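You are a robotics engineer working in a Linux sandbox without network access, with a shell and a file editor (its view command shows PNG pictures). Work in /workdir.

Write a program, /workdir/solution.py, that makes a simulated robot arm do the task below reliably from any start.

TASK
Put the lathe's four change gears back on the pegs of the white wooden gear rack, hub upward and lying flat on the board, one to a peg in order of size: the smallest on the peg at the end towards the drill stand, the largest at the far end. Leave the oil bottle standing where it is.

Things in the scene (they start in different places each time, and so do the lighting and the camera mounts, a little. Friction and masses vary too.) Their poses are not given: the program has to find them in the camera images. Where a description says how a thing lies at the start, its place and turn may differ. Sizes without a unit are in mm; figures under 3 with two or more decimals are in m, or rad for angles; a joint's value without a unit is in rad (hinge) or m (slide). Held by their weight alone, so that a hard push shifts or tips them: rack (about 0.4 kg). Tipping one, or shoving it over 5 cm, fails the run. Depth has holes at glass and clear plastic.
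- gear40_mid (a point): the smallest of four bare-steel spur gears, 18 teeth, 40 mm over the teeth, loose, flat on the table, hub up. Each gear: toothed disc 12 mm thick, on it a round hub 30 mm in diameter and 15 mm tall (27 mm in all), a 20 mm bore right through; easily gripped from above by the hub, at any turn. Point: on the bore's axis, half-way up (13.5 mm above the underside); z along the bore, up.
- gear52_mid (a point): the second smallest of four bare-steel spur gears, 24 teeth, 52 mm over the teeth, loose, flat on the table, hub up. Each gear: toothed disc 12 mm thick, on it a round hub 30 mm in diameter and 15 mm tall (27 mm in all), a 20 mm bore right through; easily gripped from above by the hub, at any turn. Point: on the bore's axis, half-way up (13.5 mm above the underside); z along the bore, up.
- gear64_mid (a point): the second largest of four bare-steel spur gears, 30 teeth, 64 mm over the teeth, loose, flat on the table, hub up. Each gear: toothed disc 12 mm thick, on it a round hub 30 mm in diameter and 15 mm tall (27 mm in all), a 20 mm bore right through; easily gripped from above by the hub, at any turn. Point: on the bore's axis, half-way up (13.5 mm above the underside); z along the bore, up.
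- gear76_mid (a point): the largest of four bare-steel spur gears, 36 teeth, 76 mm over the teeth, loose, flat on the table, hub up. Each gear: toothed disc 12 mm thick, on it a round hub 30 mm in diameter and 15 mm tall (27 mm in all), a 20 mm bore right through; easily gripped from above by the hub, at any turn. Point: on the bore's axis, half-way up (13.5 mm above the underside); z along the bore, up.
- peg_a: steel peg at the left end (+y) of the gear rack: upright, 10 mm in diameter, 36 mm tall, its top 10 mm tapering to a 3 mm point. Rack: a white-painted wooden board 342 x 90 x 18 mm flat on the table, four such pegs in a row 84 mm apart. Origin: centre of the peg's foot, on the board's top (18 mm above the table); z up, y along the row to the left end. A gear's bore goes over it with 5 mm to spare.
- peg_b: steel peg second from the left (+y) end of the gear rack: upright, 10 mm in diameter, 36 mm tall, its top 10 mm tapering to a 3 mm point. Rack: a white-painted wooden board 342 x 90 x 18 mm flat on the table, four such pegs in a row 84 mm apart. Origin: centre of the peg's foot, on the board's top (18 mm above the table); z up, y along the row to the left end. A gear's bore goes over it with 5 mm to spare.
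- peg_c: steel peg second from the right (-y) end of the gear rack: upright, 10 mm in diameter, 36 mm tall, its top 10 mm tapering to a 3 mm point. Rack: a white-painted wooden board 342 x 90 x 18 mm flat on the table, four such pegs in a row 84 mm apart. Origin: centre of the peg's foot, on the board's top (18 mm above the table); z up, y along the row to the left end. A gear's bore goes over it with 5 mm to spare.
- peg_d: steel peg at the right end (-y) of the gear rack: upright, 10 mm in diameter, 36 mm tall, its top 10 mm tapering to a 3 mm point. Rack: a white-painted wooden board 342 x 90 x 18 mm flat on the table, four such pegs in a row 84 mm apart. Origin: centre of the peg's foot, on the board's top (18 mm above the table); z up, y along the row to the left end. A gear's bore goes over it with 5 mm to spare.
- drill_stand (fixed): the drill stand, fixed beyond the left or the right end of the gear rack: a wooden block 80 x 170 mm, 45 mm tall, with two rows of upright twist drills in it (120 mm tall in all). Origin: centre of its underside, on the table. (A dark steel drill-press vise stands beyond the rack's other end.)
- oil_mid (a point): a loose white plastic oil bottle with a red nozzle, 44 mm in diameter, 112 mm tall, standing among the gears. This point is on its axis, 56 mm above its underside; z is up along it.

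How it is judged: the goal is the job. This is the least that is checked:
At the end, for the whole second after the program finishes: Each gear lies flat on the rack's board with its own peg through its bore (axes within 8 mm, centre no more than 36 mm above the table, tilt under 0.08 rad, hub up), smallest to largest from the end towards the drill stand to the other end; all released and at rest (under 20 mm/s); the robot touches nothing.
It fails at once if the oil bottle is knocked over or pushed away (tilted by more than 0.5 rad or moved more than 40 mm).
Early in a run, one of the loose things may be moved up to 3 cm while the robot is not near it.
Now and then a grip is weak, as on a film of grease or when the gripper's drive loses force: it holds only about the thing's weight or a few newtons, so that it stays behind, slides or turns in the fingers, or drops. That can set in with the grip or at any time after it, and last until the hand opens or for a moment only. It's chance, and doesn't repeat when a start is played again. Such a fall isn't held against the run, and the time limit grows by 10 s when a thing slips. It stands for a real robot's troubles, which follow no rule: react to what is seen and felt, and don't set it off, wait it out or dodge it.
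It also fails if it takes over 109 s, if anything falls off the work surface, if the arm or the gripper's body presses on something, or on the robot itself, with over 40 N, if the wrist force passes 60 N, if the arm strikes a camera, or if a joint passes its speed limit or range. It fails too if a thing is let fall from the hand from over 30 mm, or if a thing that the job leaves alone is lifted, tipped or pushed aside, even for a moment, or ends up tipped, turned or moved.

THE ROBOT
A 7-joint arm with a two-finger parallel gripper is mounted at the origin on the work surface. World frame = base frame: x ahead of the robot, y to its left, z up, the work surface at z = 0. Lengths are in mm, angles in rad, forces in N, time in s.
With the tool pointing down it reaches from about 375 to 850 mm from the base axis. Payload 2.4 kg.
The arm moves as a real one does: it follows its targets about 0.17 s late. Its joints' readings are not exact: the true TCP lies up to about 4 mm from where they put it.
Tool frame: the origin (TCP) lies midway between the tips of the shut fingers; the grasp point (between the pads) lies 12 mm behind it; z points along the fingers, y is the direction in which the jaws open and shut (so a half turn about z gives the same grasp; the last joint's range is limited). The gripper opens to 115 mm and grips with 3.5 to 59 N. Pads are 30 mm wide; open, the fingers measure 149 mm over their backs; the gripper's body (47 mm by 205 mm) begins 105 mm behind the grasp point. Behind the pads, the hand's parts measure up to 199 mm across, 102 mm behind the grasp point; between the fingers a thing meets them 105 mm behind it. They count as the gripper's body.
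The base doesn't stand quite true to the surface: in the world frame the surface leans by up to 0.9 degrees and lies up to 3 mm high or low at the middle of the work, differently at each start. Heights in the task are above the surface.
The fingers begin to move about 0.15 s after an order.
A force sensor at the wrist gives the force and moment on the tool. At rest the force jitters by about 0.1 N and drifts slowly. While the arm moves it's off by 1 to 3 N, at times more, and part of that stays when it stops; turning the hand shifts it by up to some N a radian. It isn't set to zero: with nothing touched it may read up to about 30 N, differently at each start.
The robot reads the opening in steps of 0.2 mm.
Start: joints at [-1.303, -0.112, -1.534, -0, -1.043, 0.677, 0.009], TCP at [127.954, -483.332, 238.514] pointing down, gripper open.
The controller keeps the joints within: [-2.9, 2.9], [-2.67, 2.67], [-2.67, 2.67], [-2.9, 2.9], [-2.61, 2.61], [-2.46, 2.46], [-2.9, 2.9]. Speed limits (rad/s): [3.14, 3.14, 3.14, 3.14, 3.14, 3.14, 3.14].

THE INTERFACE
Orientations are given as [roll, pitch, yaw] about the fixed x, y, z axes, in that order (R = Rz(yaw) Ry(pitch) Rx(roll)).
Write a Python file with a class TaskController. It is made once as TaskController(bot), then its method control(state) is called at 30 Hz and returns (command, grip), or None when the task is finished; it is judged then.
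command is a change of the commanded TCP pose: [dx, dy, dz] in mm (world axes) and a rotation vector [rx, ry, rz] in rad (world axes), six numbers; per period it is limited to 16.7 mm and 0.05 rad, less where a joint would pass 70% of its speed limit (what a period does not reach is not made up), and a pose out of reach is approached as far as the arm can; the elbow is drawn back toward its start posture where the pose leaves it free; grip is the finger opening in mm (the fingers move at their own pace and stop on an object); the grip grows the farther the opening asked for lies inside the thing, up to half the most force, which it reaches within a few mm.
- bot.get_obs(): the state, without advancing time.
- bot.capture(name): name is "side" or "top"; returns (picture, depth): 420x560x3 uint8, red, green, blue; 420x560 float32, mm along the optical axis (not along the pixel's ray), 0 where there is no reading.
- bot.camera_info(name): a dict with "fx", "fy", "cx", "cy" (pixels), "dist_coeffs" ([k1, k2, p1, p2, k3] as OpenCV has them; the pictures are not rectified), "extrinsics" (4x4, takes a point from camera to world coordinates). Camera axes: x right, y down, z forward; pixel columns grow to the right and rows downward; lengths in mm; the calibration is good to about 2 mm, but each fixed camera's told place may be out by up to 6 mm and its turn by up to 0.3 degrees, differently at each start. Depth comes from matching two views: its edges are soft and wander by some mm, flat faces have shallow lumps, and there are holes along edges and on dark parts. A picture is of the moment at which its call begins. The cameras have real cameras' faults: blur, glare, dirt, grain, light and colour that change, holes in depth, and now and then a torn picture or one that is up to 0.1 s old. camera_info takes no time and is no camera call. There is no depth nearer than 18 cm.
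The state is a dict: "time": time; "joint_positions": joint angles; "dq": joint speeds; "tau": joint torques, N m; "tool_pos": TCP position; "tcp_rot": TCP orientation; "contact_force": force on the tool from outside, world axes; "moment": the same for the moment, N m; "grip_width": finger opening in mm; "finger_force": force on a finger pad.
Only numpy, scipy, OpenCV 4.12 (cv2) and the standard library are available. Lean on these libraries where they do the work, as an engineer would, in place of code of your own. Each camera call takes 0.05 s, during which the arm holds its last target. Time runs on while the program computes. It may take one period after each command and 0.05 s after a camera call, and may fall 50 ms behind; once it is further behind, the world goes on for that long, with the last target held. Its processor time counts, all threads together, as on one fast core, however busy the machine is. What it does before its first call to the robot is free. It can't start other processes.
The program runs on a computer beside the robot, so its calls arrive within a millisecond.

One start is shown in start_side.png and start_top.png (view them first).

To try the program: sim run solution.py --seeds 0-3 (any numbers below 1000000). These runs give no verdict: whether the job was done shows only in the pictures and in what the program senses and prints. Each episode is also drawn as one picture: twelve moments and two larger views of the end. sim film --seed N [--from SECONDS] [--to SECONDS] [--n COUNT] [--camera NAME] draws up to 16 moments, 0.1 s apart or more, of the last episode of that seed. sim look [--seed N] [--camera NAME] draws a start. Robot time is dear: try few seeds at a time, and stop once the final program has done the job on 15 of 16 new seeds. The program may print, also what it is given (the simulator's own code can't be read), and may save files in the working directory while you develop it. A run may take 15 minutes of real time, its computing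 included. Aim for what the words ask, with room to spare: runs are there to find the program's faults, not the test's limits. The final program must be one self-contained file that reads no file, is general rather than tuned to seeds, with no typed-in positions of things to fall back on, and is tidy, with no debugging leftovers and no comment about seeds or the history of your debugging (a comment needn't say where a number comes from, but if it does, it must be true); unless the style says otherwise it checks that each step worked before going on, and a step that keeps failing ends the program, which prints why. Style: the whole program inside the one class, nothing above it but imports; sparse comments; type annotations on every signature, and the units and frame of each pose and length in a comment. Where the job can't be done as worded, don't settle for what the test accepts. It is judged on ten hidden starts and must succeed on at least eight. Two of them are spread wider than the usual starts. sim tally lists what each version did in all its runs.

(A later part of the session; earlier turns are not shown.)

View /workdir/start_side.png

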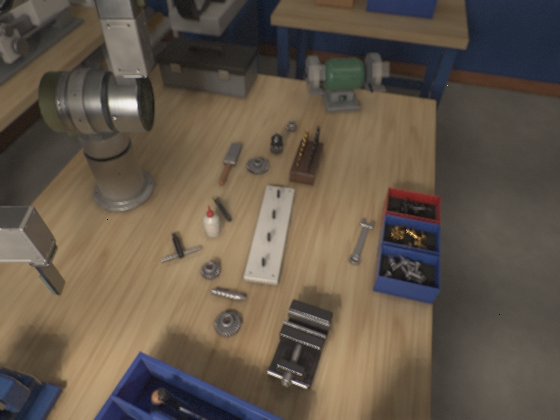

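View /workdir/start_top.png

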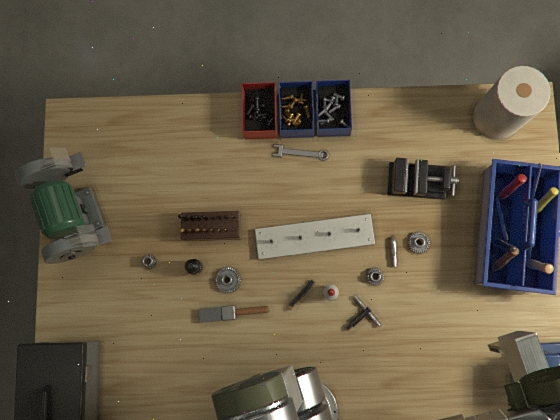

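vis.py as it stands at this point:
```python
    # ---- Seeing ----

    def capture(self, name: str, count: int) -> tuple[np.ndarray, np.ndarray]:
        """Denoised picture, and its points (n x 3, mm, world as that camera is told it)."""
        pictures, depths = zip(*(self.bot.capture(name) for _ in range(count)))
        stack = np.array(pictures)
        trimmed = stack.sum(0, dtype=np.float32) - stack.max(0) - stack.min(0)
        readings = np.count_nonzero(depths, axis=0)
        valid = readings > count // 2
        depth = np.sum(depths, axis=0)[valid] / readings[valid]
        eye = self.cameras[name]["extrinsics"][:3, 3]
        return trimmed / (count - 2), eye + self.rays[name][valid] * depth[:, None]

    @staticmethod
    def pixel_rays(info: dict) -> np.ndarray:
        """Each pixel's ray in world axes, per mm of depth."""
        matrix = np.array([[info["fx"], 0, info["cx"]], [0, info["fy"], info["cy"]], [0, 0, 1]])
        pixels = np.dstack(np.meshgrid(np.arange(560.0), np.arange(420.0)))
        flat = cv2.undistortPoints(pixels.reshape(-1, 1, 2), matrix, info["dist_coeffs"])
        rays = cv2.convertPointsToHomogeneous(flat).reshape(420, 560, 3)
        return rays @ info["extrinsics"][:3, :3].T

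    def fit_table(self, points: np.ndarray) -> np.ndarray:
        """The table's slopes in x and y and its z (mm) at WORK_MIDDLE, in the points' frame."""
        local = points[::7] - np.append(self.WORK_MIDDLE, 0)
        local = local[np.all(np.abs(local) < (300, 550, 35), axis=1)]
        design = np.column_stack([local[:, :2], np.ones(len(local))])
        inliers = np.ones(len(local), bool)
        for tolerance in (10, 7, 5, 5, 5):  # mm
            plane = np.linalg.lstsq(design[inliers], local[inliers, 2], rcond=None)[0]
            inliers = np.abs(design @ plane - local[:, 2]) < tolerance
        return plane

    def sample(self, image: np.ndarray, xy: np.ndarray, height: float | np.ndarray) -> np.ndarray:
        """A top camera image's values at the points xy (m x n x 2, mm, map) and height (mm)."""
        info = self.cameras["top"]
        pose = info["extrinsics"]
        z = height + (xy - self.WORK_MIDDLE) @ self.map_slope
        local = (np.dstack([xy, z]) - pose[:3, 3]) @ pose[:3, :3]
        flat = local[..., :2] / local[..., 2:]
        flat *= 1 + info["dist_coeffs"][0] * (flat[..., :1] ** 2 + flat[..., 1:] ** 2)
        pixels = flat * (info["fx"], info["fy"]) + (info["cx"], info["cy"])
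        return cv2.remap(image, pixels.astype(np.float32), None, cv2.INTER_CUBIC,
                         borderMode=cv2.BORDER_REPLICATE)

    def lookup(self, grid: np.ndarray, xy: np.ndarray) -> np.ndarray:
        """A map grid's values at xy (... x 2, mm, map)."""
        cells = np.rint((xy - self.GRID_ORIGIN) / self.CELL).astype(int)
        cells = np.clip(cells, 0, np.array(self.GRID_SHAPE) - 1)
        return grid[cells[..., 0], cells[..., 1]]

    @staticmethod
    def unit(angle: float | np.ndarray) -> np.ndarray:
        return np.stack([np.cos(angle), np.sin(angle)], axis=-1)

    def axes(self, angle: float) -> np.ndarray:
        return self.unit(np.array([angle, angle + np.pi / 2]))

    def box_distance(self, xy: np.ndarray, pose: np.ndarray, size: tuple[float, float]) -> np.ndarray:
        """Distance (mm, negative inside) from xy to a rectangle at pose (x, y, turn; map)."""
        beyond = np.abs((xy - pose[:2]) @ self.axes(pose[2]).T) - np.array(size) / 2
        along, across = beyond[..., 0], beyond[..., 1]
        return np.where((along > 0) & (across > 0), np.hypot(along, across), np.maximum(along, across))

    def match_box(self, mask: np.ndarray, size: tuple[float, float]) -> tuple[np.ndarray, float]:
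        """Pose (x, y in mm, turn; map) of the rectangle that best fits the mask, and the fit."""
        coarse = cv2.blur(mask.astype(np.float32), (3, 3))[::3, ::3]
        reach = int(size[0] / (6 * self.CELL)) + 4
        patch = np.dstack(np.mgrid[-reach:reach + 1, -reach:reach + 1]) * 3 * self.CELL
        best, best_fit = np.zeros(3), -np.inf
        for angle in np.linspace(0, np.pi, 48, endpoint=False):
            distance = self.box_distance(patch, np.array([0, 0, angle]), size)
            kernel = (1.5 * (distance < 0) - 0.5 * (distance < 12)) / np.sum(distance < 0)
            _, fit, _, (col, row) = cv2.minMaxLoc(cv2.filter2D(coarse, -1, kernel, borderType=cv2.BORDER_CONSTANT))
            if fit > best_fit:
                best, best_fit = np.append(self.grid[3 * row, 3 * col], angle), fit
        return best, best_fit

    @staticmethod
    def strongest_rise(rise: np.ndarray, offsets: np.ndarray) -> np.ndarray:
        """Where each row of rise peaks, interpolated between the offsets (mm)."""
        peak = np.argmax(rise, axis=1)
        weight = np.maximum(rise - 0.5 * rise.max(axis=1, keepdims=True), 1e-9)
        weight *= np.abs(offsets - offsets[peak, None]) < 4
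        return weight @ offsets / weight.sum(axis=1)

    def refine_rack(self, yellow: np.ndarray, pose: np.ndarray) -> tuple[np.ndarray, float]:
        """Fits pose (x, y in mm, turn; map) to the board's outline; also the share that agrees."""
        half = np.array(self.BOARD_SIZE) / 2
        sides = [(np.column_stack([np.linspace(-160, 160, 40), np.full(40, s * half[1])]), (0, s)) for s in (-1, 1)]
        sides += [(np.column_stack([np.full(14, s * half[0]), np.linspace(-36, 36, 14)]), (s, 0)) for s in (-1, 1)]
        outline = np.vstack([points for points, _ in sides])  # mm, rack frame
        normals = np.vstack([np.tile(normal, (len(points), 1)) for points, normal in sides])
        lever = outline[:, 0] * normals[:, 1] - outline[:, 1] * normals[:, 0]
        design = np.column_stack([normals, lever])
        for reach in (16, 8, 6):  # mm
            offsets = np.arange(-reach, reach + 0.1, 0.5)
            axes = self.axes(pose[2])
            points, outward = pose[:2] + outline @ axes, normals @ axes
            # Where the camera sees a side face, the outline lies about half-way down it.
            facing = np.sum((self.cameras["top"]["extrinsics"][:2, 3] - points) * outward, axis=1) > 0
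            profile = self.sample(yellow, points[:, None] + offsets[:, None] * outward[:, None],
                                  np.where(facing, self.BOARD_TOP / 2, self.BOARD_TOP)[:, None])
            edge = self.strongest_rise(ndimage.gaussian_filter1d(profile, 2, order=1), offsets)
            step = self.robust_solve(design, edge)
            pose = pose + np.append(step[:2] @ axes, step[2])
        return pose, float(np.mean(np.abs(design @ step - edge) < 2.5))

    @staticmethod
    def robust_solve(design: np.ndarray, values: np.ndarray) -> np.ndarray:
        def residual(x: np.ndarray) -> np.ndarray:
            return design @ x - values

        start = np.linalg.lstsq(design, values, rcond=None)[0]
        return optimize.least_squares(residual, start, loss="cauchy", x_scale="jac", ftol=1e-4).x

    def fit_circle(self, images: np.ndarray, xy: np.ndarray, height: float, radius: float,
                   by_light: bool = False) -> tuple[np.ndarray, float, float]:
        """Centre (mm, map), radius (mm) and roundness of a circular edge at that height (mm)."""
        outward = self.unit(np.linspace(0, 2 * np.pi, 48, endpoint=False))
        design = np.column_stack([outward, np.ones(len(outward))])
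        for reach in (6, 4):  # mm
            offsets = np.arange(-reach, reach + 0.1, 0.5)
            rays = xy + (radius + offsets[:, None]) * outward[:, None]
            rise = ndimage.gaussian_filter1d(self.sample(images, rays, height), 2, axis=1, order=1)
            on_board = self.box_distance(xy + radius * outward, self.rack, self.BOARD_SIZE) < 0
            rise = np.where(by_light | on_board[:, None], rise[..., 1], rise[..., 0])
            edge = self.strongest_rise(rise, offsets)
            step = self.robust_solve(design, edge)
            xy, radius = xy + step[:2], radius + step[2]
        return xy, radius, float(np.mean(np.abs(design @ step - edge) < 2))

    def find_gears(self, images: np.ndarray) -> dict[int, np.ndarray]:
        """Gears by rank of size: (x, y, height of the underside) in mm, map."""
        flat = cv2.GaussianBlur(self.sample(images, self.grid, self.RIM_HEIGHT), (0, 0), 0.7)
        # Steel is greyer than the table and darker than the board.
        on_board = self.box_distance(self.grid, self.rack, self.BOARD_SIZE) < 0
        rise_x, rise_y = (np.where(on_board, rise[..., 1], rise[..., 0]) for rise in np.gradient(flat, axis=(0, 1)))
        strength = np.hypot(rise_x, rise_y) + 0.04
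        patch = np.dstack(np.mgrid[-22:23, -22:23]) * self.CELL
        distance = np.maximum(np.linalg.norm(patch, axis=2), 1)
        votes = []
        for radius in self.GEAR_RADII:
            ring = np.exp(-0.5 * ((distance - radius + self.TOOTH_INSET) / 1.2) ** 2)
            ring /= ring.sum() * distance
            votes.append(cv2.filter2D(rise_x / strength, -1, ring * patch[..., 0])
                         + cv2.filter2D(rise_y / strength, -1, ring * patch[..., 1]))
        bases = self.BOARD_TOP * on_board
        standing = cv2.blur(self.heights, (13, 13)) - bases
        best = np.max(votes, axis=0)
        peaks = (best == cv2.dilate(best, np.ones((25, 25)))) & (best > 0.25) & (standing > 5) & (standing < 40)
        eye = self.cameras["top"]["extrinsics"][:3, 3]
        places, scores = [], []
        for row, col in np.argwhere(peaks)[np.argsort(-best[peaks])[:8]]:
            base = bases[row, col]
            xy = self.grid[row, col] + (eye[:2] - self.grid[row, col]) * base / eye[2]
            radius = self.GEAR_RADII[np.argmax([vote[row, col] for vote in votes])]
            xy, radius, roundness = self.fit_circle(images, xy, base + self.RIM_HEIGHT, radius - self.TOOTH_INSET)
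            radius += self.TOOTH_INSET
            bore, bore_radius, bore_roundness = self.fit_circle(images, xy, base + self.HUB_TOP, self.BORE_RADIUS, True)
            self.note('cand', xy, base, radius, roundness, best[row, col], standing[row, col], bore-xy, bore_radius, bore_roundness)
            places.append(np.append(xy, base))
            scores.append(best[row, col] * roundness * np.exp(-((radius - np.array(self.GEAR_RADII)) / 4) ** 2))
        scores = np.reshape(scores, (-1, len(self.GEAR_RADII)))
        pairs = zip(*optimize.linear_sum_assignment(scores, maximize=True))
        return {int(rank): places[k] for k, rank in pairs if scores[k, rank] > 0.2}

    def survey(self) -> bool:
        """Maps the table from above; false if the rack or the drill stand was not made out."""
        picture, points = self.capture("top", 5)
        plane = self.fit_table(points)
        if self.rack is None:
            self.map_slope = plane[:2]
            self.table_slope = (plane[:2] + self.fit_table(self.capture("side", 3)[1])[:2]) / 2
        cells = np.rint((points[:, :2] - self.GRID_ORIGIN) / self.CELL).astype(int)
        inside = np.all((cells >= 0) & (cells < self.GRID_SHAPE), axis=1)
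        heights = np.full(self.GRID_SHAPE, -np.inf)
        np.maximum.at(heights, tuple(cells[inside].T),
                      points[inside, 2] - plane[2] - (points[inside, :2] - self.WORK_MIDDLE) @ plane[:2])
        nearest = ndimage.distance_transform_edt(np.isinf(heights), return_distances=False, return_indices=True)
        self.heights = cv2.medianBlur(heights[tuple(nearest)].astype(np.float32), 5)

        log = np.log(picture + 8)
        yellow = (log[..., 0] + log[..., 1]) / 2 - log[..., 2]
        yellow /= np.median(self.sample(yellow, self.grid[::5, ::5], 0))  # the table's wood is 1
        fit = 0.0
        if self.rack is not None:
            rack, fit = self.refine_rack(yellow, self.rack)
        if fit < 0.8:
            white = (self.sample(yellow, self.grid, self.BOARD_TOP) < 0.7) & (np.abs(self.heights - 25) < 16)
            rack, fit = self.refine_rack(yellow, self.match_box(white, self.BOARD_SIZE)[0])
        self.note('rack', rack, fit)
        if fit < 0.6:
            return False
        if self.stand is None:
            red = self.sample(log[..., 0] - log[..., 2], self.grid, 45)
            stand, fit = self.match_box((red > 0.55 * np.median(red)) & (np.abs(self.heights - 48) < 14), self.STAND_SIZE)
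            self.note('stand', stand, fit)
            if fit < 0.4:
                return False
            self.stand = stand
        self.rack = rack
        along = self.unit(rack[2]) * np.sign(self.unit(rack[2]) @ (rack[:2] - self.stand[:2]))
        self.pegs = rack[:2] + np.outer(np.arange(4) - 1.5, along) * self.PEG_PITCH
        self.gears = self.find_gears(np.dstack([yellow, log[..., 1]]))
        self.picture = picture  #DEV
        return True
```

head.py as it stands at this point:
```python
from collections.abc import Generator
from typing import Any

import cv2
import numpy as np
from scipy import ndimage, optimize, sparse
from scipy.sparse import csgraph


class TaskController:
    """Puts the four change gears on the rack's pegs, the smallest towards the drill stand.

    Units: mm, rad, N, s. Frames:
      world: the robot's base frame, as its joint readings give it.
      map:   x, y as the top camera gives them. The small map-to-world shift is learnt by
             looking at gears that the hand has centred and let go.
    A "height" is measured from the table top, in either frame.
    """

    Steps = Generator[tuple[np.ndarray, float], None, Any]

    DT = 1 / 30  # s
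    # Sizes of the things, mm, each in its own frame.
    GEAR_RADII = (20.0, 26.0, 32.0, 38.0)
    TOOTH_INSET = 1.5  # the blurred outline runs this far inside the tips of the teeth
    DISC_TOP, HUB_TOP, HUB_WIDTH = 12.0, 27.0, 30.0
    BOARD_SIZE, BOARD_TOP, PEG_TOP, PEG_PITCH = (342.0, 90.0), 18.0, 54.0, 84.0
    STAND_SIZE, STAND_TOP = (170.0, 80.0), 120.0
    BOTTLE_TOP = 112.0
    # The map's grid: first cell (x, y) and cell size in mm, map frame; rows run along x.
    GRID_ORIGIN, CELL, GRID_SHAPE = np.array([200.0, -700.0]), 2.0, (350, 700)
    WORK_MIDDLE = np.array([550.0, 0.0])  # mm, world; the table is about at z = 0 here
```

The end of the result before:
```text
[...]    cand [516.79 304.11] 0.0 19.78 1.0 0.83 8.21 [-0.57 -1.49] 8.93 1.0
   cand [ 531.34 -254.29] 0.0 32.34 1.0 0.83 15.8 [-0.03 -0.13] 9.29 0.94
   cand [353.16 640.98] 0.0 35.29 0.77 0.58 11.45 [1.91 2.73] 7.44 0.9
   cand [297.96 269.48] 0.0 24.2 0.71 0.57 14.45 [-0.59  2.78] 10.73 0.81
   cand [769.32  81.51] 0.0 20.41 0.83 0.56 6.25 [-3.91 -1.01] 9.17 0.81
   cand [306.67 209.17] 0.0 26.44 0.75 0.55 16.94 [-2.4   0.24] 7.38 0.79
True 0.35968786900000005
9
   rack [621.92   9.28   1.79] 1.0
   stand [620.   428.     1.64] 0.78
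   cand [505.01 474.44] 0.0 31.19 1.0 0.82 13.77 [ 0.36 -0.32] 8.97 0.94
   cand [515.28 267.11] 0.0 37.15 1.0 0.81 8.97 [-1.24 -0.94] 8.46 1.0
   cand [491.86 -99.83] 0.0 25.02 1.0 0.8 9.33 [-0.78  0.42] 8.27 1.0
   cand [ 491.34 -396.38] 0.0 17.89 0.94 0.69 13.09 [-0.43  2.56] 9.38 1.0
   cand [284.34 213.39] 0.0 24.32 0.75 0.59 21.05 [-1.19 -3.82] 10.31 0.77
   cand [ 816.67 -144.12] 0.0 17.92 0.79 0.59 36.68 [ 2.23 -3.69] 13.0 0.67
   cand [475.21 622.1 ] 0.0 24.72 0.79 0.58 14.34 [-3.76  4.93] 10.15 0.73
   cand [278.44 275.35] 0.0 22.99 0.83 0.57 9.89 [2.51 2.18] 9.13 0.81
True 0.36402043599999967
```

```bash
cd /workdir; python3 - <<'E'
s=open('vis.py').read()
a=s.index('            bore, bore_radius');b=s.index('    def survey')
s=s[:a]+'''            bore, _, bore_roundness = self.fit_circle(images, xy, base + self.BORE_HEIGHT, self.BORE_RADIUS, True)
            around = self.lookup(self.heights, xy + (radius + 14) * self.unit(np.arange(24) * np.pi / 12))
            quality = best[row, col] * roundness * bore_roundness * (np.percentile(around, 65) < 27)
            if quality > 0.3: self.note('  cand', xy, base, radius, roundness, best[row, col], standing[row, col], bore-xy, bore_roundness, 'q', quality)  #DEV
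            places.append(np.append((xy + bore) / 2, base))
            scores.append(quality * np.exp(-((radius - np.array(self.GEAR_RADII)) / 5) ** 2))
        scores = np.reshape(scores, (-1, len(self.GEAR_RADII)))
        scores[scores < 0.36] = 0
        pairs = zip(*optimize.linear_sum_assignment(scores ** 2, maximize=True))
        return {int(rank): places[k] for k, rank in pairs if scores[k, rank] > 0}

'''+s[b:]
open('vis.py','w').write(s)
E
sed -i 's/TOOTH_INSET = 1.5/TOOTH_INSET = 2.2/' head.py
cat > init.py <<'E'
    BORE_RADIUS = 9.5
    RIM_HEIGHT, BORE_HEIGHT = 9.0, 24.0  # mm above a gear's underside: where these edges appear
    # The hand, mm, tool frame.
    PAD_WIDTH, FINGER_BACKS, BODY_SIZE, BODY_CLEAR = 30.0, 34.0, (205.0, 47.0), 104.0
    TIP_HEIGHT = 14.0  # mm, fingertips above the underside of a held gear
    TRAVEL_HEIGHT = 160.0  # mm, of the empty hand's tips
    NARROW, WIDE = 46.0, 66.0  # mm, openings with and without a known map-to-world shift
    MAX_TRIES = 5

    def __init__(self, bot: Any) -> None:
        cv2.setNumThreads(1)
        self.bot = bot
        self.grid = self.GRID_ORIGIN + np.dstack(np.indices(self.GRID_SHAPE)) * self.CELL  # mm, map
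        self.cameras = {name: bot.camera_info(name) for name in ("top", "side")}
        self.rays = {name: self.pixel_rays(info) for name, info in self.cameras.items()}
        self.state = bot.get_obs()
        x, y, z = self.state["tool_pos"]
        yaw = np.unwrap([self.neutral_yaw(np.array([x, y])), self.state["tcp_rot"][2]])[1]
        self.home = np.array([x, y, z, yaw])  # mm and rad, world; out of the top camera's way
        self.pose = self.home.copy()  # the commanded x, y, z (mm) and yaw, world
        self.opening = self.WIDE  # mm
        self.map_slope = self.table_slope = np.zeros(2)  # dz/dx and dz/dy in map and world
        self.heights = np.zeros(self.GRID_SHAPE)  # mm, on the map's grid
        self.rack = self.stand = None  # x, y (mm) and turn, map
        self.pegs = np.zeros((4, 2))  # mm, map, in the order of the gears
        self.gears: dict[int, np.ndarray] = {}  # x, y and the underside's height, mm, map
        self.shifts = np.zeros((0, 4))  # mm: x, y (map), and the shift to world found there
        self.touches = np.zeros((0, 3))  # mm: x, y (world), and the table's z less its slope there
        self.steps = self.run()
        self.dev_init()  #DEV

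    def control(self, state: dict) -> tuple[np.ndarray, float] | None:
        self.state = state
        return next(self.steps, None)

    # ---- The job ----

    def run(self) -> Steps:
        try:
            yield from self.look()
            yield from self.calibrate()
            yield from self.rack_gears()
            print("All four gears are on their pegs.")
        except RuntimeError as trouble:
            print(f"Stopped: {trouble}")

    def look(self, felt_seated: frozenset[int] = frozenset()) -> Steps:
        """Parks the arm and maps the table, until every gear is accounted for."""
        yield from self.travel(self.home)
        yield from self.wait(0.1)
        for _ in range(self.MAX_TRIES):
            mapped = self.survey()
            if mapped and len(felt_seated | self.gears.keys()) == len(self.GEAR_RADII):
                return
            yield from self.wait(0.2)
        raise RuntimeError("not all four gears can be seen" if mapped else "cannot find the rack or the drill stand")

    def calibrate(self) -> Steps:
        """Centres a gear under the hand and looks where it is then, which ties map to world."""
        def suitability(rank: int) -> float:
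            xy = self.gears[rank][:2]
            distance = np.linalg.norm(self.grid - xy, axis=2)
            obstacles = self.obstacles(rank)
            room = min(distance[obstacles > 11].min(), distance[obstacles > 80].min() - 30, 75)
            return room - 0.04 * np.linalg.norm(xy - self.rack[:2]) - 8 * (rank == 0) - 15 * tries[rank]

        tries = [0] * 4
        while sum(tries) < self.MAX_TRIES:
            rank = max(self.gears, key=suitability)
            tries[rank] += 1
            gripped = yield from self.grasp(rank, self.WIDE, centre=True)
            left_at = self.state["tool_pos"][:2].copy()  # mm, world
            yield from self.release()
            yield from self.look()
            if gripped and self.learn_shift(rank, left_at, 20):
                return
        raise RuntimeError("could not centre a gear under the hand to calibrate the camera")

    def rack_gears(self) -> Steps:
        tries = [0] * 4
        felt_seated = frozenset()
        while loose := [rank for rank in self.gears if not self.on_peg(rank)]:
            # A stray on the board goes first, as it may block another gear's peg.
            rank = min((-self.gears[r][2], np.linalg.norm(self.gears[r][:2] - self.shifts[0, :2]), r) for r in loose)[2]
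            if tries[rank] == self.MAX_TRIES:
                raise RuntimeError(f"the {2 * self.GEAR_RADII[rank]:.0f} mm gear is not on its peg after {tries[rank]} tries")
            tries[rank] += 1
            seated = yield from self.transfer(rank)
            left_at = self.state["tool_pos"][:2].copy()  # mm, world
            yield from self.release()
            felt_seated = felt_seated | {rank} if seated else felt_seated - {rank}
            yield from self.look(felt_seated)
            if seated and rank in self.gears:
                self.note('PLACED', rank, self.gears[rank][:2] - self.pegs[rank])  #DEV
                self.learn_shift(rank, left_at, 10)

    def on_peg(self, rank: int) -> bool:
        return bool(np.linalg.norm(self.gears[rank][:2] - self.pegs[rank]) < 8)

    def transfer(self, rank: int) -> Steps:
        """True if the gear is felt to be seated. In any case the hand may open afterwards."""
        origin = self.gears[rank]
        if not (yield from self.grasp(rank, self.NARROW)):
            return False
        if not (yield from self.carry(rank, self.pegs[rank], self.BOARD_TOP)):
            return False
        if (yield from self.insert()):
            return True
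        if self.holding():
            yield from self.set_aside(rank)
        return False

    def grasp(self, rank: int, opening: float, centre: bool = False) -> Steps:
        """Grips the hub, twice at right angles where there is room, so as to centre it."""
        seen, base = self.gears[rank][:2], self.gears[rank][2]  # mm, map
        xy = self.to_world(seen)  # mm, world
        first, last = self.choose_yaws(rank, seen, base, opening, self.neutral_yaw(xy), np.inf if centre else 10)
        self.note('grasp', rank, xy, base, first, last)
        self.opening = opening
        floor = self.table_z(xy) + base  # mm, world z of the gear's underside
        yield from self.travel(np.array([*xy, floor + self.HUB_TOP + 12, first]))
        yield from self.settle()
        touched = yield from self.lower(floor + self.DISC_TOP + 6, 35)
        if touched is not None and touched > floor + self.HUB_TOP - 4:
            print("The fingers landed on something: looking again.")
            return False
        if not (yield from self.grip()):
            return False
        yield from self.open_to(self.HUB_WIDTH + 3)
        touched = yield from self.lower(floor + 3, 20)
        self.note('disc', np.nan if touched is None else touched - floor)
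        if touched is not None:
            self.learn_height(touched - base - self.DISC_TOP)
        turned = np.array([*xy, self.table_z(xy) + base + self.TIP_HEIGHT, last])  # mm, world
        if last != first:
            self.opening = opening - 4
            yield from self.follow([np.append(turned[:3], first)], 100, 0.1)
            yield from self.open_to(opening - 4)
        yield from self.follow([turned], 100, 0.2)
        yield from self.wait(0.1, trim=True)
        return (yield from self.grip())

    def carry(self, rank: int, goal: np.ndarray, base: float) -> Steps:
        """Takes the held gear low, round tall things, to hover over goal (mm, map)."""
        start = 2 * self.pose[:2] - self.to_world(self.pose[:2])  # mm, map
        route = self.plan_route(rank, start, goal)
        yaw, _ = self.choose_yaws(rank, goal, base, self.NARROW, self.pose[3], 0)
        xy = np.array([self.to_world(point) for point in route[:, :2]])  # mm, world
        z = route[:, 2] + self.TIP_HEIGHT + [self.table_z(point) for point in xy]  # mm, world
        path = np.column_stack([xy, z, np.linspace(self.pose[3], yaw, len(z))])
        self.note('carry', len(route), route[0, 2], route[:, 2].max(), route[-1, 2], yaw - self.pose[3])
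        for leg, speed, ramp in ((path[:1], 150, 0.2), (path, 260, 0.25)):
            for command in self.follow(leg, speed, ramp):
                yield command
                if not self.holding():
                    print("The gear slipped out of the fingers: looking for it.")
                    return False
        yield from self.settle()
        return self.holding()

    def insert(self) -> Steps:
        """Lowers the held gear over the peg below it, feeling around if it lands on the point."""
        centre, hover = self.pose[:2].copy(), self.pose[2]  # mm, world
        seat = self.table_z(centre) + self.BOARD_TOP + self.TIP_HEIGHT  # mm, world z of the tips
        for k, nudge in enumerate([np.zeros(2), *(8 * self.unit(np.arange(5) * 2 * np.pi / 5))]):
            if k:
                yield from self.follow([np.array([*self.pose[:2], hover, self.pose[3]])], 100, 0.1)
                yield from self.follow([np.array([*(centre + nudge), hover, self.pose[3]])], 100, 0.1)
                yield from self.settle()
            touched = yield from self.lower(seat - 8, 30, loaded=True)
            self.note('insert', np.nan if touched is None else touched - seat, self.state['tool_pos'][:2] - centre)
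            if not self.holding():
                print("The gear slipped out of the fingers over its peg.")
                return False
            if touched is not None and touched < seat + 18:
                return True
        return False

    def set_aside(self, rank: int) -> Steps:
        """Puts the held gear down on the nearest free stretch of table."""
        room = ndimage.distance_transform_edt(self.obstacles(rank) < 9) * self.CELL
        cost = np.linalg.norm(self.grid - self.pose[:2], axis=2) + 20 * np.maximum(70 - room, 0)
        cost[~self.in_reach(self.grid)] = np.inf
        if (yield from self.carry(rank, self.grid.reshape(-1, 2)[np.argmin(cost)], 0)):
            yield from self.lower(self.table_z(self.pose[:2]) + 6, 30, loaded=True)

    # ---- What the hand has learnt about the frames ----

    @staticmethod
    def interpolate(samples: np.ndarray, xy: np.ndarray) -> np.ndarray:
        """Kriges samples (x, y, values...) at xy: a constant of some mm plus a slight slope."""
        def covariance(a: np.ndarray, b: np.ndarray) -> np.ndarray:
            return 64 + 6 * np.exp(-np.sum((a[:, None] - b) ** 2, axis=2) / (2 * 600 ** 2))

        places = samples[:, :2]
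        weights = np.linalg.solve(covariance(places, places) + 0.5 * np.eye(len(places)), samples[:, 2:])
        return covariance(xy[None], places)[0] @ weights

    def to_world(self, xy: np.ndarray) -> np.ndarray:
        """From map to world, mm."""
        return xy + self.interpolate(self.shifts, xy)

    def table_z(self, xy: np.ndarray) -> float:
        """The table's z at xy, mm, world."""
        return float((xy - self.WORK_MIDDLE) @ self.table_slope + self.interpolate(self.touches, xy)[0])

    def learn_shift(self, rank: int, left_at: np.ndarray, limit: float) -> bool:
        """Pairs where a gear was left (mm, world) with where it is seen, if within limit (mm)."""
        seen = self.gears[rank][:2]
        self.note('shift', seen, left_at - seen, 'err', left_at - self.to_world(seen))
        plausible = bool(np.linalg.norm(left_at - self.to_world(seen)) < limit)
        if plausible:
            self.shifts = np.vstack([self.shifts, [*seen, *(left_at - seen)]])
        return plausible

    def learn_height(self, z: float) -> None:
        """Notes the table's z (mm, world) under the hand."""
        xy = self.pose[:2]
        self.touches = np.vstack([self.touches, [*xy, z - (xy - self.WORK_MIDDLE) @ self.table_slope]])

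    # ---- Planning ----

    @staticmethod
    def neutral_yaw(xy: np.ndarray) -> float:
        """The yaw at xy (mm, world) that has the last joint in the middle of its range."""
        return float(np.pi + np.arctan2(xy[1], xy[0]))

    @staticmethod
    def in_reach(xy: np.ndarray) -> np.ndarray:
        """Whether xy (... x 2, mm, world) is well within the arm's reach."""
        radius = np.linalg.norm(xy, axis=-1)
        return (radius > 390) & (radius < 790)

    def obstacles(self, rank: int) -> np.ndarray:
        """Heights (mm, map grid) without that gear, and with what is too thin to show in depth."""
        def within(xy: np.ndarray, radius: float) -> np.ndarray:
            return (self.grid[:, :1, 0] - xy[0]) ** 2 + (self.grid[:1, :, 1] - xy[1]) ** 2 < radius ** 2

        own = self.gears[rank]
        heights = np.where(within(own, self.GEAR_RADII[rank] + 10) & (self.heights < own[2] + 40), 0, self.heights)
        known = [(self.box_distance(self.grid, self.rack, self.BOARD_SIZE) < 0, self.BOARD_TOP),
                 (self.box_distance(self.grid, self.stand, self.STAND_SIZE) < 0, self.STAND_TOP),
                 (heights > 60, self.BOTTLE_TOP)]
        known += [(within(peg, 5), self.PEG_TOP) for peg in self.pegs]
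        for other, gear in self.gears.items():
            if other != rank:
                known += [(within(gear, self.GEAR_RADII[other]), gear[2] + self.DISC_TOP),
                          (within(gear, self.HUB_WIDTH / 2), gear[2] + self.HUB_TOP)]
        for area, height in known:
            heights[area] = np.maximum(heights[area], height)
        return heights

    def choose_yaws(self, rank: int, xy: np.ndarray, base: float, opening: float, liked: float,
                    turn_worth: float) -> tuple[float, float]:
        """First and last yaw (world) for the hand on a gear at xy (mm, map) and height base (mm).

        They are a quarter turn apart if that gives up less than turn_worth (mm) of clearance.
        """
        distance = np.linalg.norm(self.grid - xy, axis=2)
        near = (distance > self.HUB_WIDTH / 2) & (distance < 130)
        points, heights = self.grid[near], self.obstacles(rank)[near] - base
        yaws = self.neutral_yaw(xy) + np.arange(-15, 16) * np.pi / 24
        parts = [(points[heights > self.DISC_TOP], (opening + self.FINGER_BACKS, self.PAD_WIDTH), 12, 1.0),
                 (points[heights > 60], (opening + self.FINGER_BACKS, self.PAD_WIDTH), 20, 1.0),
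                 (points[heights > self.BODY_CLEAR + self.DISC_TOP], self.BODY_SIZE, 15, 0.2),
                 (points[heights > self.STAND_TOP], self.BODY_SIZE, 20, 1.0)]
        crowding = np.array([max(weight * (wanted - self.box_distance(part, np.append(xy, yaw + np.pi / 2), size).min(initial=wanted))
                                 for part, size, wanted, weight in parts) for yaw in yaws])
        single = crowding + 0.5 * np.abs(yaws - liked)
        swept = np.lib.stride_tricks.sliding_window_view(crowding, 13).max(axis=1) + 0.5 * np.abs(yaws[6:-6] - liked)
        self.note('yaws', single.min(), swept.min())
        if turn_worth > 0 and swept.min() < turn_worth:
            return yaws[np.argmin(swept)], yaws[np.argmin(swept) + 12]
        return yaws[np.argmin(single)], yaws[np.argmin(single)]

    def plan_route(self, rank: int, start: np.ndarray, goal: np.ndarray) -> np.ndarray:
        """Waypoints (x, y, height of the gear's underside; mm, map) from start to goal."""
        def spread(grid: np.ndarray, radius: int) -> np.ndarray:
            return cv2.dilate(grid, cv2.getStructuringElement(cv2.MORPH_ELLIPSE, (2 * radius + 1,) * 2))

        nodes = self.grid[::4, ::4]
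        below = spread(spread(self.obstacles(rank), 2)[::4, ::4], 6)  # the highest thing within 50 mm
        cost = (1 + np.clip(below - 10, 0, 50) / 12 + 60 * (below > 60) + 3 * (spread(below, 4) > 60)
                + 30 * ~self.in_reach(nodes)).ravel()
        index = np.arange(cost.size).reshape(below.shape)
        links = [(index[:-1], index[1:]), (index[:, :-1], index[:, 1:]),
                 (index[:-1, :-1], index[1:, 1:]), (index[:-1, 1:], index[1:, :-1])]
        a, b = (np.concatenate([link[end].ravel() for link in links]) for end in (0, 1))
        nodes = nodes.reshape(-1, 2)
        weights = (cost[a] + cost[b]) * np.linalg.norm(nodes[a] - nodes[b], axis=1)
        first, last = (np.argmin(np.linalg.norm(nodes - end, axis=1)) for end in (start, goal))
        _, onward = csgraph.dijkstra(sparse.csr_matrix((weights, (a, b)), (cost.size,) * 2), False, last, True)
        chain = [first, first]
        while chain[-1] != last:
            chain.append(onward[chain[-1]])
        route = nodes[chain]
        route[0], route[-1] = start, goal
        heights = ndimage.maximum_filter1d(np.maximum(below.ravel()[chain], 10), 7) + 15
        apart = np.abs(np.subtract.outer(np.arange(len(chain)), np.arange(len(chain))))
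        return np.column_stack([route, np.max(heights - 8 * apart, axis=1)])

    # ---- Moving ----

    def step(self, pose: np.ndarray, trim: tuple[float, float, float] = (0, 0, 0)) -> tuple[np.ndarray, float]:
        """The command for pose (x, y, z in mm, yaw; world); trim is the gain on the arm's error."""
        change = pose - self.pose
        self.pose = pose
        shift = change[:3] + np.multiply(trim, np.clip(pose[:3] - self.state["tool_pos"], -3, 3))
        return np.array([*shift, 0, 0, change[3]]), self.opening

    def wait(self, seconds: float, trim: bool = False) -> Steps:
        for _ in range(round(seconds / self.DT)):
            yield self.step(self.pose, (0.07 * trim,) * 3)

    def settle(self) -> Steps:
        yield from self.wait(0.27)
        for _ in range(20):
            if np.linalg.norm(self.pose[:3] - self.state["tool_pos"]) < 1.5:
                break
            yield from self.wait(self.DT, trim=True)

    def follow(self, waypoints: np.ndarray | list, speed: float, ramp: float) -> Steps:
        """Runs through waypoints (x, y, z in mm, yaw; world) at speed (mm/s), ramping in ramp (s)."""
        path = np.vstack([self.pose, *waypoints])
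        legs = np.diff(path, axis=0)
        times = np.append(0, np.cumsum(np.maximum(np.linalg.norm(legs[:, :3], axis=1) / speed, np.abs(legs[:, 3]) / 1.4)))
        width = round(ramp / self.DT)
        clock = np.arange(1 - width, np.ceil(times[-1] / self.DT) + width) * self.DT
        smooth = [np.convolve(np.interp(clock, times, axis), np.ones(width) / width, "valid") for axis in path.T]
        for pose in np.transpose(smooth)[1:]:
            yield self.step(pose)

    def travel(self, goal: np.ndarray) -> Steps:
        """Takes the empty hand up, round the base and down to goal (x, y, z in mm, yaw; world)."""
        if np.allclose(goal, self.pose):
            return
        ends = [(np.hypot(x, y), np.arctan2(y, x), max(z, self.TRAVEL_HEIGHT), yaw) for x, y, z, yaw in (self.pose, goal)]
        radius, bearing, z, yaw = np.linspace(*ends, 30).T
        arc = np.column_stack([radius[:, None] * self.unit(bearing), z, yaw])
        yield from self.follow([*arc, goal], 470, 0.3)

    def lower(self, limit: float, speed: float, loaded: bool = False) -> Steps:
        """Sinks at speed (mm/s) to z = limit (mm, world). Gives the z of a contact, or None."""
        forces = [self.state["contact_force"][2]] * 4
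        overrun = 0
        while overrun < 5 and (self.holding() or not loaded):
            forces.append(self.state["contact_force"][2])
            if forces[-1] - np.median(forces[-30:]) > 4.5:
                touched = float(self.state["tool_pos"][2])
                yield self.step(np.array([*self.pose[:2], touched + 0.5, self.pose[3]]))
                return touched
            overrun += self.pose[2] <= limit
            z = max(self.pose[2] - speed * self.DT, min(limit, self.pose[2]))
            yield self.step(np.array([*self.pose[:2], z, self.pose[3]]), (0.07, 0.07, 0))
        return None

    def holding(self) -> bool:
        return bool(self.state["grip_width"] > self.HUB_WIDTH - 10)

    def grip(self) -> Steps:
        """Shuts the fingers; true if they stop on something as wide as a hub."""
        self.opening = self.HUB_WIDTH - 16
        widths = []
        while len(widths) < 9 or (np.ptp(widths[-3:]) > 0.3 and len(widths) < 40):
            yield self.step(self.pose)
            widths.append(self.state["grip_width"])
        self.note('grip', widths[-1], self.state['finger_force'], self.state['tool_pos'] - self.pose[:3])
        return abs(widths[-1] - self.HUB_WIDTH) < 3

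    def open_to(self, opening: float) -> Steps:
        """Opens the fingers to opening (mm)."""
        self.opening = opening
        for _ in range(45):
            if self.state["grip_width"] > opening - 1.5:
                return
            yield self.step(self.pose)
        raise RuntimeError("the gripper does not open")

    def release(self) -> Steps:
        yield from self.open_to(max(self.opening, self.NARROW))

E
cat head.py init.py vis.py > src.py
cat > devtail.py <<'E'

    def note(self,*a): print(f"{self.state['time']:.1f}",*[x if isinstance(x,str) else np.round(x,2) for x in a])
    def dev_init(self):
        import pickle
        np.set_printoptions(suppress=True)
        self.key='%d'%abs(self.cameras['top']['extrinsics'][0,3]*1000);print('key',self.key)
        self.log=[];self.frames=[];self.nd=0;cap=self.bot.capture;me=self
        class W:
            def capture(s,n):
                r=cap(n);me.frames.append((n,me.state['time'],r));return r
        self.bot=W();ctl=self.control
        def control(st):
            r=ctl(st);me.log.append((me.pose.copy(),me.opening,st))
            if r is None: pickle.dump((me.cameras,me.frames,me.log),open(f'/workdir/data/run{me.key}.pkl','wb'))
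            #HOOK
            return r
        self.control=control
E
cat > mk.sh <<'E'
cat src.py devtail.py > dev.py
grep -v -e '#DEV' -e 'self.note(' src.py > solution.py
E
sh mk.sh; time sim run dev.py --seeds 0-1
```

```text
seed 0: ran (69.83 s, 1.58 s of it while the program computed)
  peaks (forces smoothed over 0.04 s; joint_speed as a share of its limit): {'wrist_N': 26.25, 'joint_speed': 0.61}
  printed:
    key 327389
    0.1 rack [445.51  41.51   1.77] 1.0
    0.1 stand [ 632.   -244.      2.03] 0.81
    0.1   cand [ 466.99 -230.89] 0.0 32.64 0.96 0.82 10.28 [ 0.51 -0.99] 1.0 q 0.78
    0.1   cand [ 590.35 -388.06] 0.0 25.88 1.0 0.82 10.43 [ 0.58 -1.17] 1.0 q 0.82
    0.1   cand [586.08 343.73] 0.0 20.3 0.98 0.74 13.11 [-0.32  0.3 ] 1.0 q 0.72
    0.1   cand [497.8  275.92] 0.0 39.29 1.0 0.71 12.41 [ 0.27 -0.47] 0.98 q 0.69
    0.1   cand [251.02 249.09] 0.0 21.72 0.85 0.57 15.65 [0.36 1.56] 0.67 q 0.32
    0.1 yaws 0.0 0.26
    0.1 grasp 2 [ 467.25 -231.38] 0.0 2.42 3.99
    4.7 grip 28.62 29.5 [0.09 0.37 0.48]
    5.3 disc 14.14
    7.7 grip 28.94 31.15 [-0.84  1.48 -2.08]
    10.3 rack [455.11  54.5    1.77] 1.0
    10.3   cand [ 590.37 -388.  ] 0.0 25.9 1.0 0.82 11.77 [ 0.56 -1.21] 1.0 q 0.82
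    10.3   cand [ 468.34 -231.  ] 0.0 32.99 0.98 0.81 10.83 [-0.14  0.07] 0.92 q 0.73
    10.3   cand [586.05 344.05] 0.0 20.26 0.96 0.74 14.13 [-0.29 -0.06] 1.0 q 0.7
    10.3   cand [497.84 275.77] 0.0 39.31 1.0 0.7 12.75 [ 0.29 -0.32] 0.98 q 0.69
    10.3   cand [273.21 188.27] 0.0 26.48 0.73 0.54 20.37 [2.28 2.53] 0.83 q 0.33
    10.3   cand [757.26 368.21] 0.0 20.92 0.85 0.53 34.8 [-0.69  3.61] 0.77 q 0.35
    10.3 shift [ 468.27 -230.97] [-1.86  1.06] err [-1.86  1.06]
    10.3 yaws 0.0 0.26
    10.3 grasp 2 [ 466.42 -229.91] 0.0 2.42 3.99
    13.9 grip 28.46 29.5 [ 0.01  0.31 -0.76]
    14.7 disc 12.01
    16.8 grip 28.78 30.93 [ 0.42  1.43 -2.13]
    16.8 yaws 0.01 0.01
    16.8 carry 42 25.0 69.0 69.0 0.01
    21.4 insert -2.71 [0.58 0.19]
    23.9 rack [454.27  55.6    1.78] 1.0
    23.9   cand [ 590.35 -388.06] 0.0 25.9 1.0 0.82 11.06 [ 0.57 -1.15] 1.0 q 0.82
    23.9   cand [586.17 344.13] 0.0 20.22 0.96 0.74 13.41 [-0.41 -0.12] 1.0 q 0.7
    23.9   cand [497.76 275.71] 0.0 39.28 1.0 0.7 12.5 [ 0.29 -0.31] 0.98 q 0.69
    23.9   cand [446.18 103.71] 18.0 35.35 0.88 0.59 16.04 [-0.33 -2.32] 1.0 q 0.51
    23.9   cand [252.52 245.72] 0.0 24.48 0.77 0.58 14.97 [-2.09  1.44] 0.81 q 0.37
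    23.9   cand [757.46 368.18] 0.0 20.71 0.75 0.54 34.63 [-1.08  3.77] 0.81 q 0.33
    23.9   cand [273.11 190.2 ] 0.0 27.5 0.77 0.54 20.6 [0.76 5.29] 0.81 q 0.34
    23.9 yaws 0.39 5.35
    23.9 grasp 1 [ 588.79 -387.59] 0.0 0.6 2.17
    27.6 grip 28.78 29.5 [-0.1   0.41 -1.39]
    28.3 disc 12.09
    30.4 grip 29.26 29.38 [ 0.2  -0.45 -1.61]
    30.4 yaws 0.02 0.02
    30.4 carry 56 25.0 69.0 69.0 -0.04
    35.5 insert -2.75 [ 0.39 -0.75]
    37.9 rack [455.84  56.86   1.78] 1.0
    37.9   cand [586.18 344.04] 0.0 20.32 0.96 0.74 13.33 [-0.44 -0.02] 1.0 q 0.71
    37.9   cand [497.79 275.73] 0.0 39.25 1.0 0.7 12.19 [ 0.32 -0.3 ] 0.98 q 0.69
    37.9   cand [461.9   17.95] 18.0 26.22 0.9 0.7 19.88 [ 3.39 -1.16] 1.0 q 0.63
    37.9   cand [253.23 245.17] 0.0 25.22 0.79 0.58 15.65 [-4.48  0.87] 0.69 q 0.31
    37.9   cand [447.63 104.15] 18.0 35.37 0.92 0.56 14.61 [-0.88 -2.02] 0.94 q 0.48
    37.9 PLACED 1 [-1.05  1.58]
    37.9 shift [463.59  17.37] [-2.22 -2.6 ] err [-0.38 -3.64]
    37.9 yaws 0.0 0.0
    37.9 grasp 3 [495.72 272.5 ] 0.0 2.86 4.43
    42.6 grip 28.62 29.49 [ 0.05  0.2  -1.37]
    43.4 disc 10.84
    45.5 grip 29.1 30.09 [ 0.35  0.71 -2.34]
    45.5 yaws 0.01 0.01
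    45.5 carry 18 25.0 69.0 69.0 0.02
    49.1 insert -2.21 [ 0.22 -0.32]
    52.0 rack [457.19  55.13   1.77] 1.0
    52.0   cand [586.13 344.05] 0.0 20.28 0.96 0.74 11.4 [-0.37 -0.05] 1.0 q 0.71
    52.0   cand [748.31  11.18] 0.0 17.73 0.96 0.68 5.32 [-3.9  -0.02] 1.0 q 0.65
    52.0   cand [462.8  17.1] 18.0 26.47 0.88 0.62 16.79 [ 2.92 -1.89] 1.0 q 0.54
    52.0   cand [251.68 247.68] 0.0 22.9 0.79 0.57 13.87 [ 2.28 -0.12] 0.79 q 0.36
    52.0   cand [740.16 148.17] 0.0 20.82 0.83 0.54 5.51 [1.37 0.89] 0.96 q 0.43
    52.0 yaws 0.0 0.0
    52.0 grasp 0 [583.71 340.79] 0.0 2.89 4.46
    56.9 grip 28.94 29.49 [-0.32 -0.09 -1.64]
    57.8 disc 10.23
    59.8 grip 29.57 37.96 [ 0.1   0.62 -2.79]
    59.8 yaws 0.01 0.14
    59.8 carry 68 25.0 69.0 69.0 -0.02
    65.1 insert -3.25 [0.58 0.64]
    68.0 rack [457.21  55.07   1.77] 1.0
    68.0   cand [477.98 -69.24] 18.0 18.12 0.75 0.65 17.09 [ 4.49 -3.11] 1.0 q 0.49
    68.0   cand [462.7   16.86] 18.0 26.42 0.85 0.61 16.61 [ 2.93 -1.66] 1.0 q 0.52
    68.0   cand [252.04 245.97] 0.0 24.14 0.85 0.58 15.22 [0.29 1.88] 0.79 q 0.39
    68.0   cand [449.77 102.77] 18.0 35.61 0.75 0.53 16.39 [-0.64 -1.86] 1.0 q 0.39
    68.0 PLACED 0 [-1.8  -2.33]
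    68.0 shift [480.22 -70.8 ] [0.31 1.99] err [2.37 3.02]
    All four gears are on their pegs.
seed 1: ran (48.0 s, 1.78 s of it while the program computed)
  peaks (forces smoothed over 0.04 s; joint_speed as a share of its limit): {'wrist_N': 22.41, 'joint_speed': 0.45}
  printed:
    key 328627
    0.1 rack [651.    44.79   1.97] 1.0
    0.1 stand [668.   362.     1.57] 0.74
    0.1   cand [ 484.21 -380.62] 0.0 38.24 1.0 0.83 11.99 [ 0.21 -0.32] 1.0 q 0.83
    0.1   cand [ 442.06 -235.06] 0.0 31.8 1.0 0.83 10.55 [-0.79  0.18] 1.0 q 0.83
    0.1   cand [496.29 470.6 ] 0.0 25.31 1.0 0.82 13.9 [-0.09  1.3 ] 1.0 q 0.82
    0.1   cand [491.7   81.68] 0.0 18.95 1.0 0.82 8.04 [-1.61 -0.28] 1.0 q 0.82
    0.1   cand [288.41 232.46] 0.0 23.67 0.81 0.61 17.16 [-0.25 -2.73] 0.92 q 0.46
    0.1   cand [291.58 172.31] 0.0 26.14 0.79 0.61 21.1 [-1.8  -5.07] 0.73 q 0.35
    0.1 yaws 0.0 0.0
    0.1 grasp 2 [ 441.67 -234.97] 0.0 1.87 3.44
    4.6 grip 27.98 29.49 [ 0.43 -0.19  0.33]
    5.4 disc 10.96
    7.8 grip 28.3 30.01 [ 0.57 -1.04 -2.14]
    10.0 rack [651.02  44.77   1.97] 1.0
    10.0   cand [ 484.15 -380.56] 0.0 38.2 1.0 0.84 11.4 [ 0.24 -0.39] 1.0 q 0.84
    10.0   cand [ 445.39 -212.38] 0.0 31.87 1.0 0.82 13.98 [-0.59 -0.8 ] 0.98 q 0.81
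    10.0   cand [496.34 470.59] 0.0 25.28 1.0 0.82 14.44 [-0.08  1.32] 1.0 q 0.82
    10.0   cand [483.09  63.86] 0.0 18.35 1.0 0.79 10.09 [-1.49 -0.65] 1.0 q 0.79
    10.0   cand [288.82 231.03] 0.0 24.46 0.77 0.62 17.58 [ 0.62 -1.15] 0.79 q 0.38
    10.0   cand [292.08 169.99] 0.0 25.03 0.73 0.6 20.49 [ 2.73 -5.84] 0.81 q 0.36
    10.0 shift [ 445.09 -212.78] [ -2.85 -23.23] err [ -2.85 -23.23]
    10.0 yaws 0.0 0.0
    10.0 grasp 3 [ 484.27 -380.76] 0.0 1.69 3.26
    13.8 grip 28.14 29.47 [ 0.25 -0.01 -0.69]
    14.6 disc 12.27
    16.9 grip 28.46 30.77 [ 0.41 -2.32 -2.03]
    19.1 rack [651.01  44.79   1.97] 1.0
    19.1   cand [ 488.89 -361.09] 0.0 38.11 1.0 0.83 9.97 [-0.94 -0.27] 1.0 q 0.83
    19.1   cand [ 445.44 -212.38] 0.0 31.87 1.0 0.83 13.2 [-0.57 -0.75] 0.94 q 0.77
    19.1   cand [496.26 470.53] 0.0 25.26 1.0 0.82 15.34 [-0.05  1.38] 1.0 q 0.82
    19.1   cand [483.08  63.87] 0.0 18.42 1.0 0.79 10.5 [-1.5  -0.65] 1.0 q 0.79
    19.1   cand [288.43 231.39] 0.0 24.17 0.75 0.61 17.01 [-1.43 -0.47] 0.75 q 0.34
    19.1   cand [291.69 171.89] 0.0 26.03 0.79 0.59 22.59 [-0.65  0.14] 0.75 q 0.35
    19.1 shift [ 488.42 -361.23] [ -3.74 -21.85] err [ -3.74 -21.85]
    19.1 yaws 0.0 0.0
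    19.1 grasp 2 [ 445.15 -212.76] 0.0 1.91 3.48
    22.8 grip 28.14 29.5 [ 0.28 -0.51 -0.99]
    23.6 disc 11.75
    26.0 grip 28.46 30.3 [ 1.15 -2.77 -2.14]
    28.2 rack [651.01  44.76   1.97] 1.0
    28.2   cand [ 488.86 -361.11] 0.0 38.11 1.0 0.83 10.41 [-0.96 -0.17] 1.0 q 0.83
    28.2   cand [496.32 470.6 ] 0.0 25.27 1.0 0.83 15.13 [-0.15  1.4 ] 1.0 q 0.83
    28.2   cand [ 448.38 -191.66] 0.0 32.09 0.98 0.81 14.69 [-0.55  0.35] 1.0 q 0.8
    28.2   cand [483.1  63.9] 0.0 18.32 1.0 0.79 8.95 [-1.48 -0.7 ] 1.0 q 0.79
    28.2   cand [288.32 232.29] 0.0 23.58 0.75 0.62 16.84 [ 0.45 -2.23] 0.73 q 0.34
    28.2   cand [291.49 172.42] 0.0 26.23 0.83 0.6 21.66 [ 1.49 -1.68] 0.73 q 0.36
    28.2 shift [ 448.11 -191.48] [ -1.81 -24.05] err [ -1.81 -24.05]
    28.2 yaws 0.0 0.0
    28.2 grasp 3 [ 488.38 -361.19] 0.0 1.72 3.29
    31.8 grip 28.14 29.45 [ 0.12 -0.02 -1.03]
    32.6 disc 12.18
    35.0 grip 28.46 30.87 [ 0.76 -2.76 -2.03]
    37.1 rack [651.01  44.78   1.97] 1.0
    37.1   cand [ 492.82 -341.62] 0.0 38.07 1.0 0.83 11.06 [-0.79 -0.95] 1.0 q 0.83
    37.1   cand [496.27 470.64] 0.0 25.31 1.0 0.82 15.5 [-0.02  1.3 ] 1.0 q 0.82
    37.1   cand [ 448.33 -191.65] 0.0 32.07 0.98 0.81 16.84 [-0.48  0.28] 1.0 q 0.8
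    37.1   cand [483.05  63.94] 0.0 18.32 1.0 0.79 8.67 [-1.47 -0.76] 1.0 q 0.79
    37.1   cand [288.13 232.7 ] 0.0 23.29 0.75 0.6 17.08 [ 0.99 -2.52] 0.92 q 0.41
    37.1   cand [292.01 170.56] 0.0 25.37 0.92 0.6 21.27 [ 0.13 -2.22] 0.69 q 0.38
    37.1 shift [ 492.42 -342.09] [ -3.29 -21.86] err [ -3.29 -21.86]
    37.1 yaws 0.0 0.0
    37.1 grasp 2 [ 448.09 -191.51] 0.0 1.95 3.52
    40.9 grip 28.14 29.43 [-0.03 -1.27 -1.18]
    41.6 disc 11.87
    44.0 grip 28.3 33.15 [ 0.7  -2.59 -2.09]
    46.2 rack [651.    44.77   1.97] 1.0
    46.2   cand [ 492.85 -341.63] 0.0 38.05 1.0 0.83 11.92 [-0.85 -0.89] 1.0 q 0.83
    46.2   cand [ 452.12 -170.76] 0.0 32.01 1.0 0.83 16.73 [-1.49  0.93] 1.0 q 0.83
    46.2   cand [496.3  470.52] 0.0 25.25 1.0 0.82 14.38 [-0.02  1.41] 1.0 q 0.82
    46.2   cand [483.1   63.86] 0.0 18.35 1.0 0.79 9.4 [-1.51 -0.7 ] 1.0 q 0.79
    46.2   cand [288.91 229.69] 0.0 25.66 0.79 0.62 15.5 [2.5  1.09] 0.79 q 0.39
    46.2   cand [291.34 173.55] 0.0 27.06 0.75 0.58 20.77 [-5.21  4.39] 0.77 q 0.34
    46.2 shift [ 451.38 -170.29] [ -2.59 -23.81] err [ -2.59 -23.81]
    Stopped: could not centre a gear under the hand to calibrate the camera
seed 0 drawn, picture: /workdir/pics/film_13_0.png
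seed 1 drawn, picture: /workdir/pics/film_13_1.png
2 run

real	1m33.083s
user	0m0.025s
sys	0m0.011s
```

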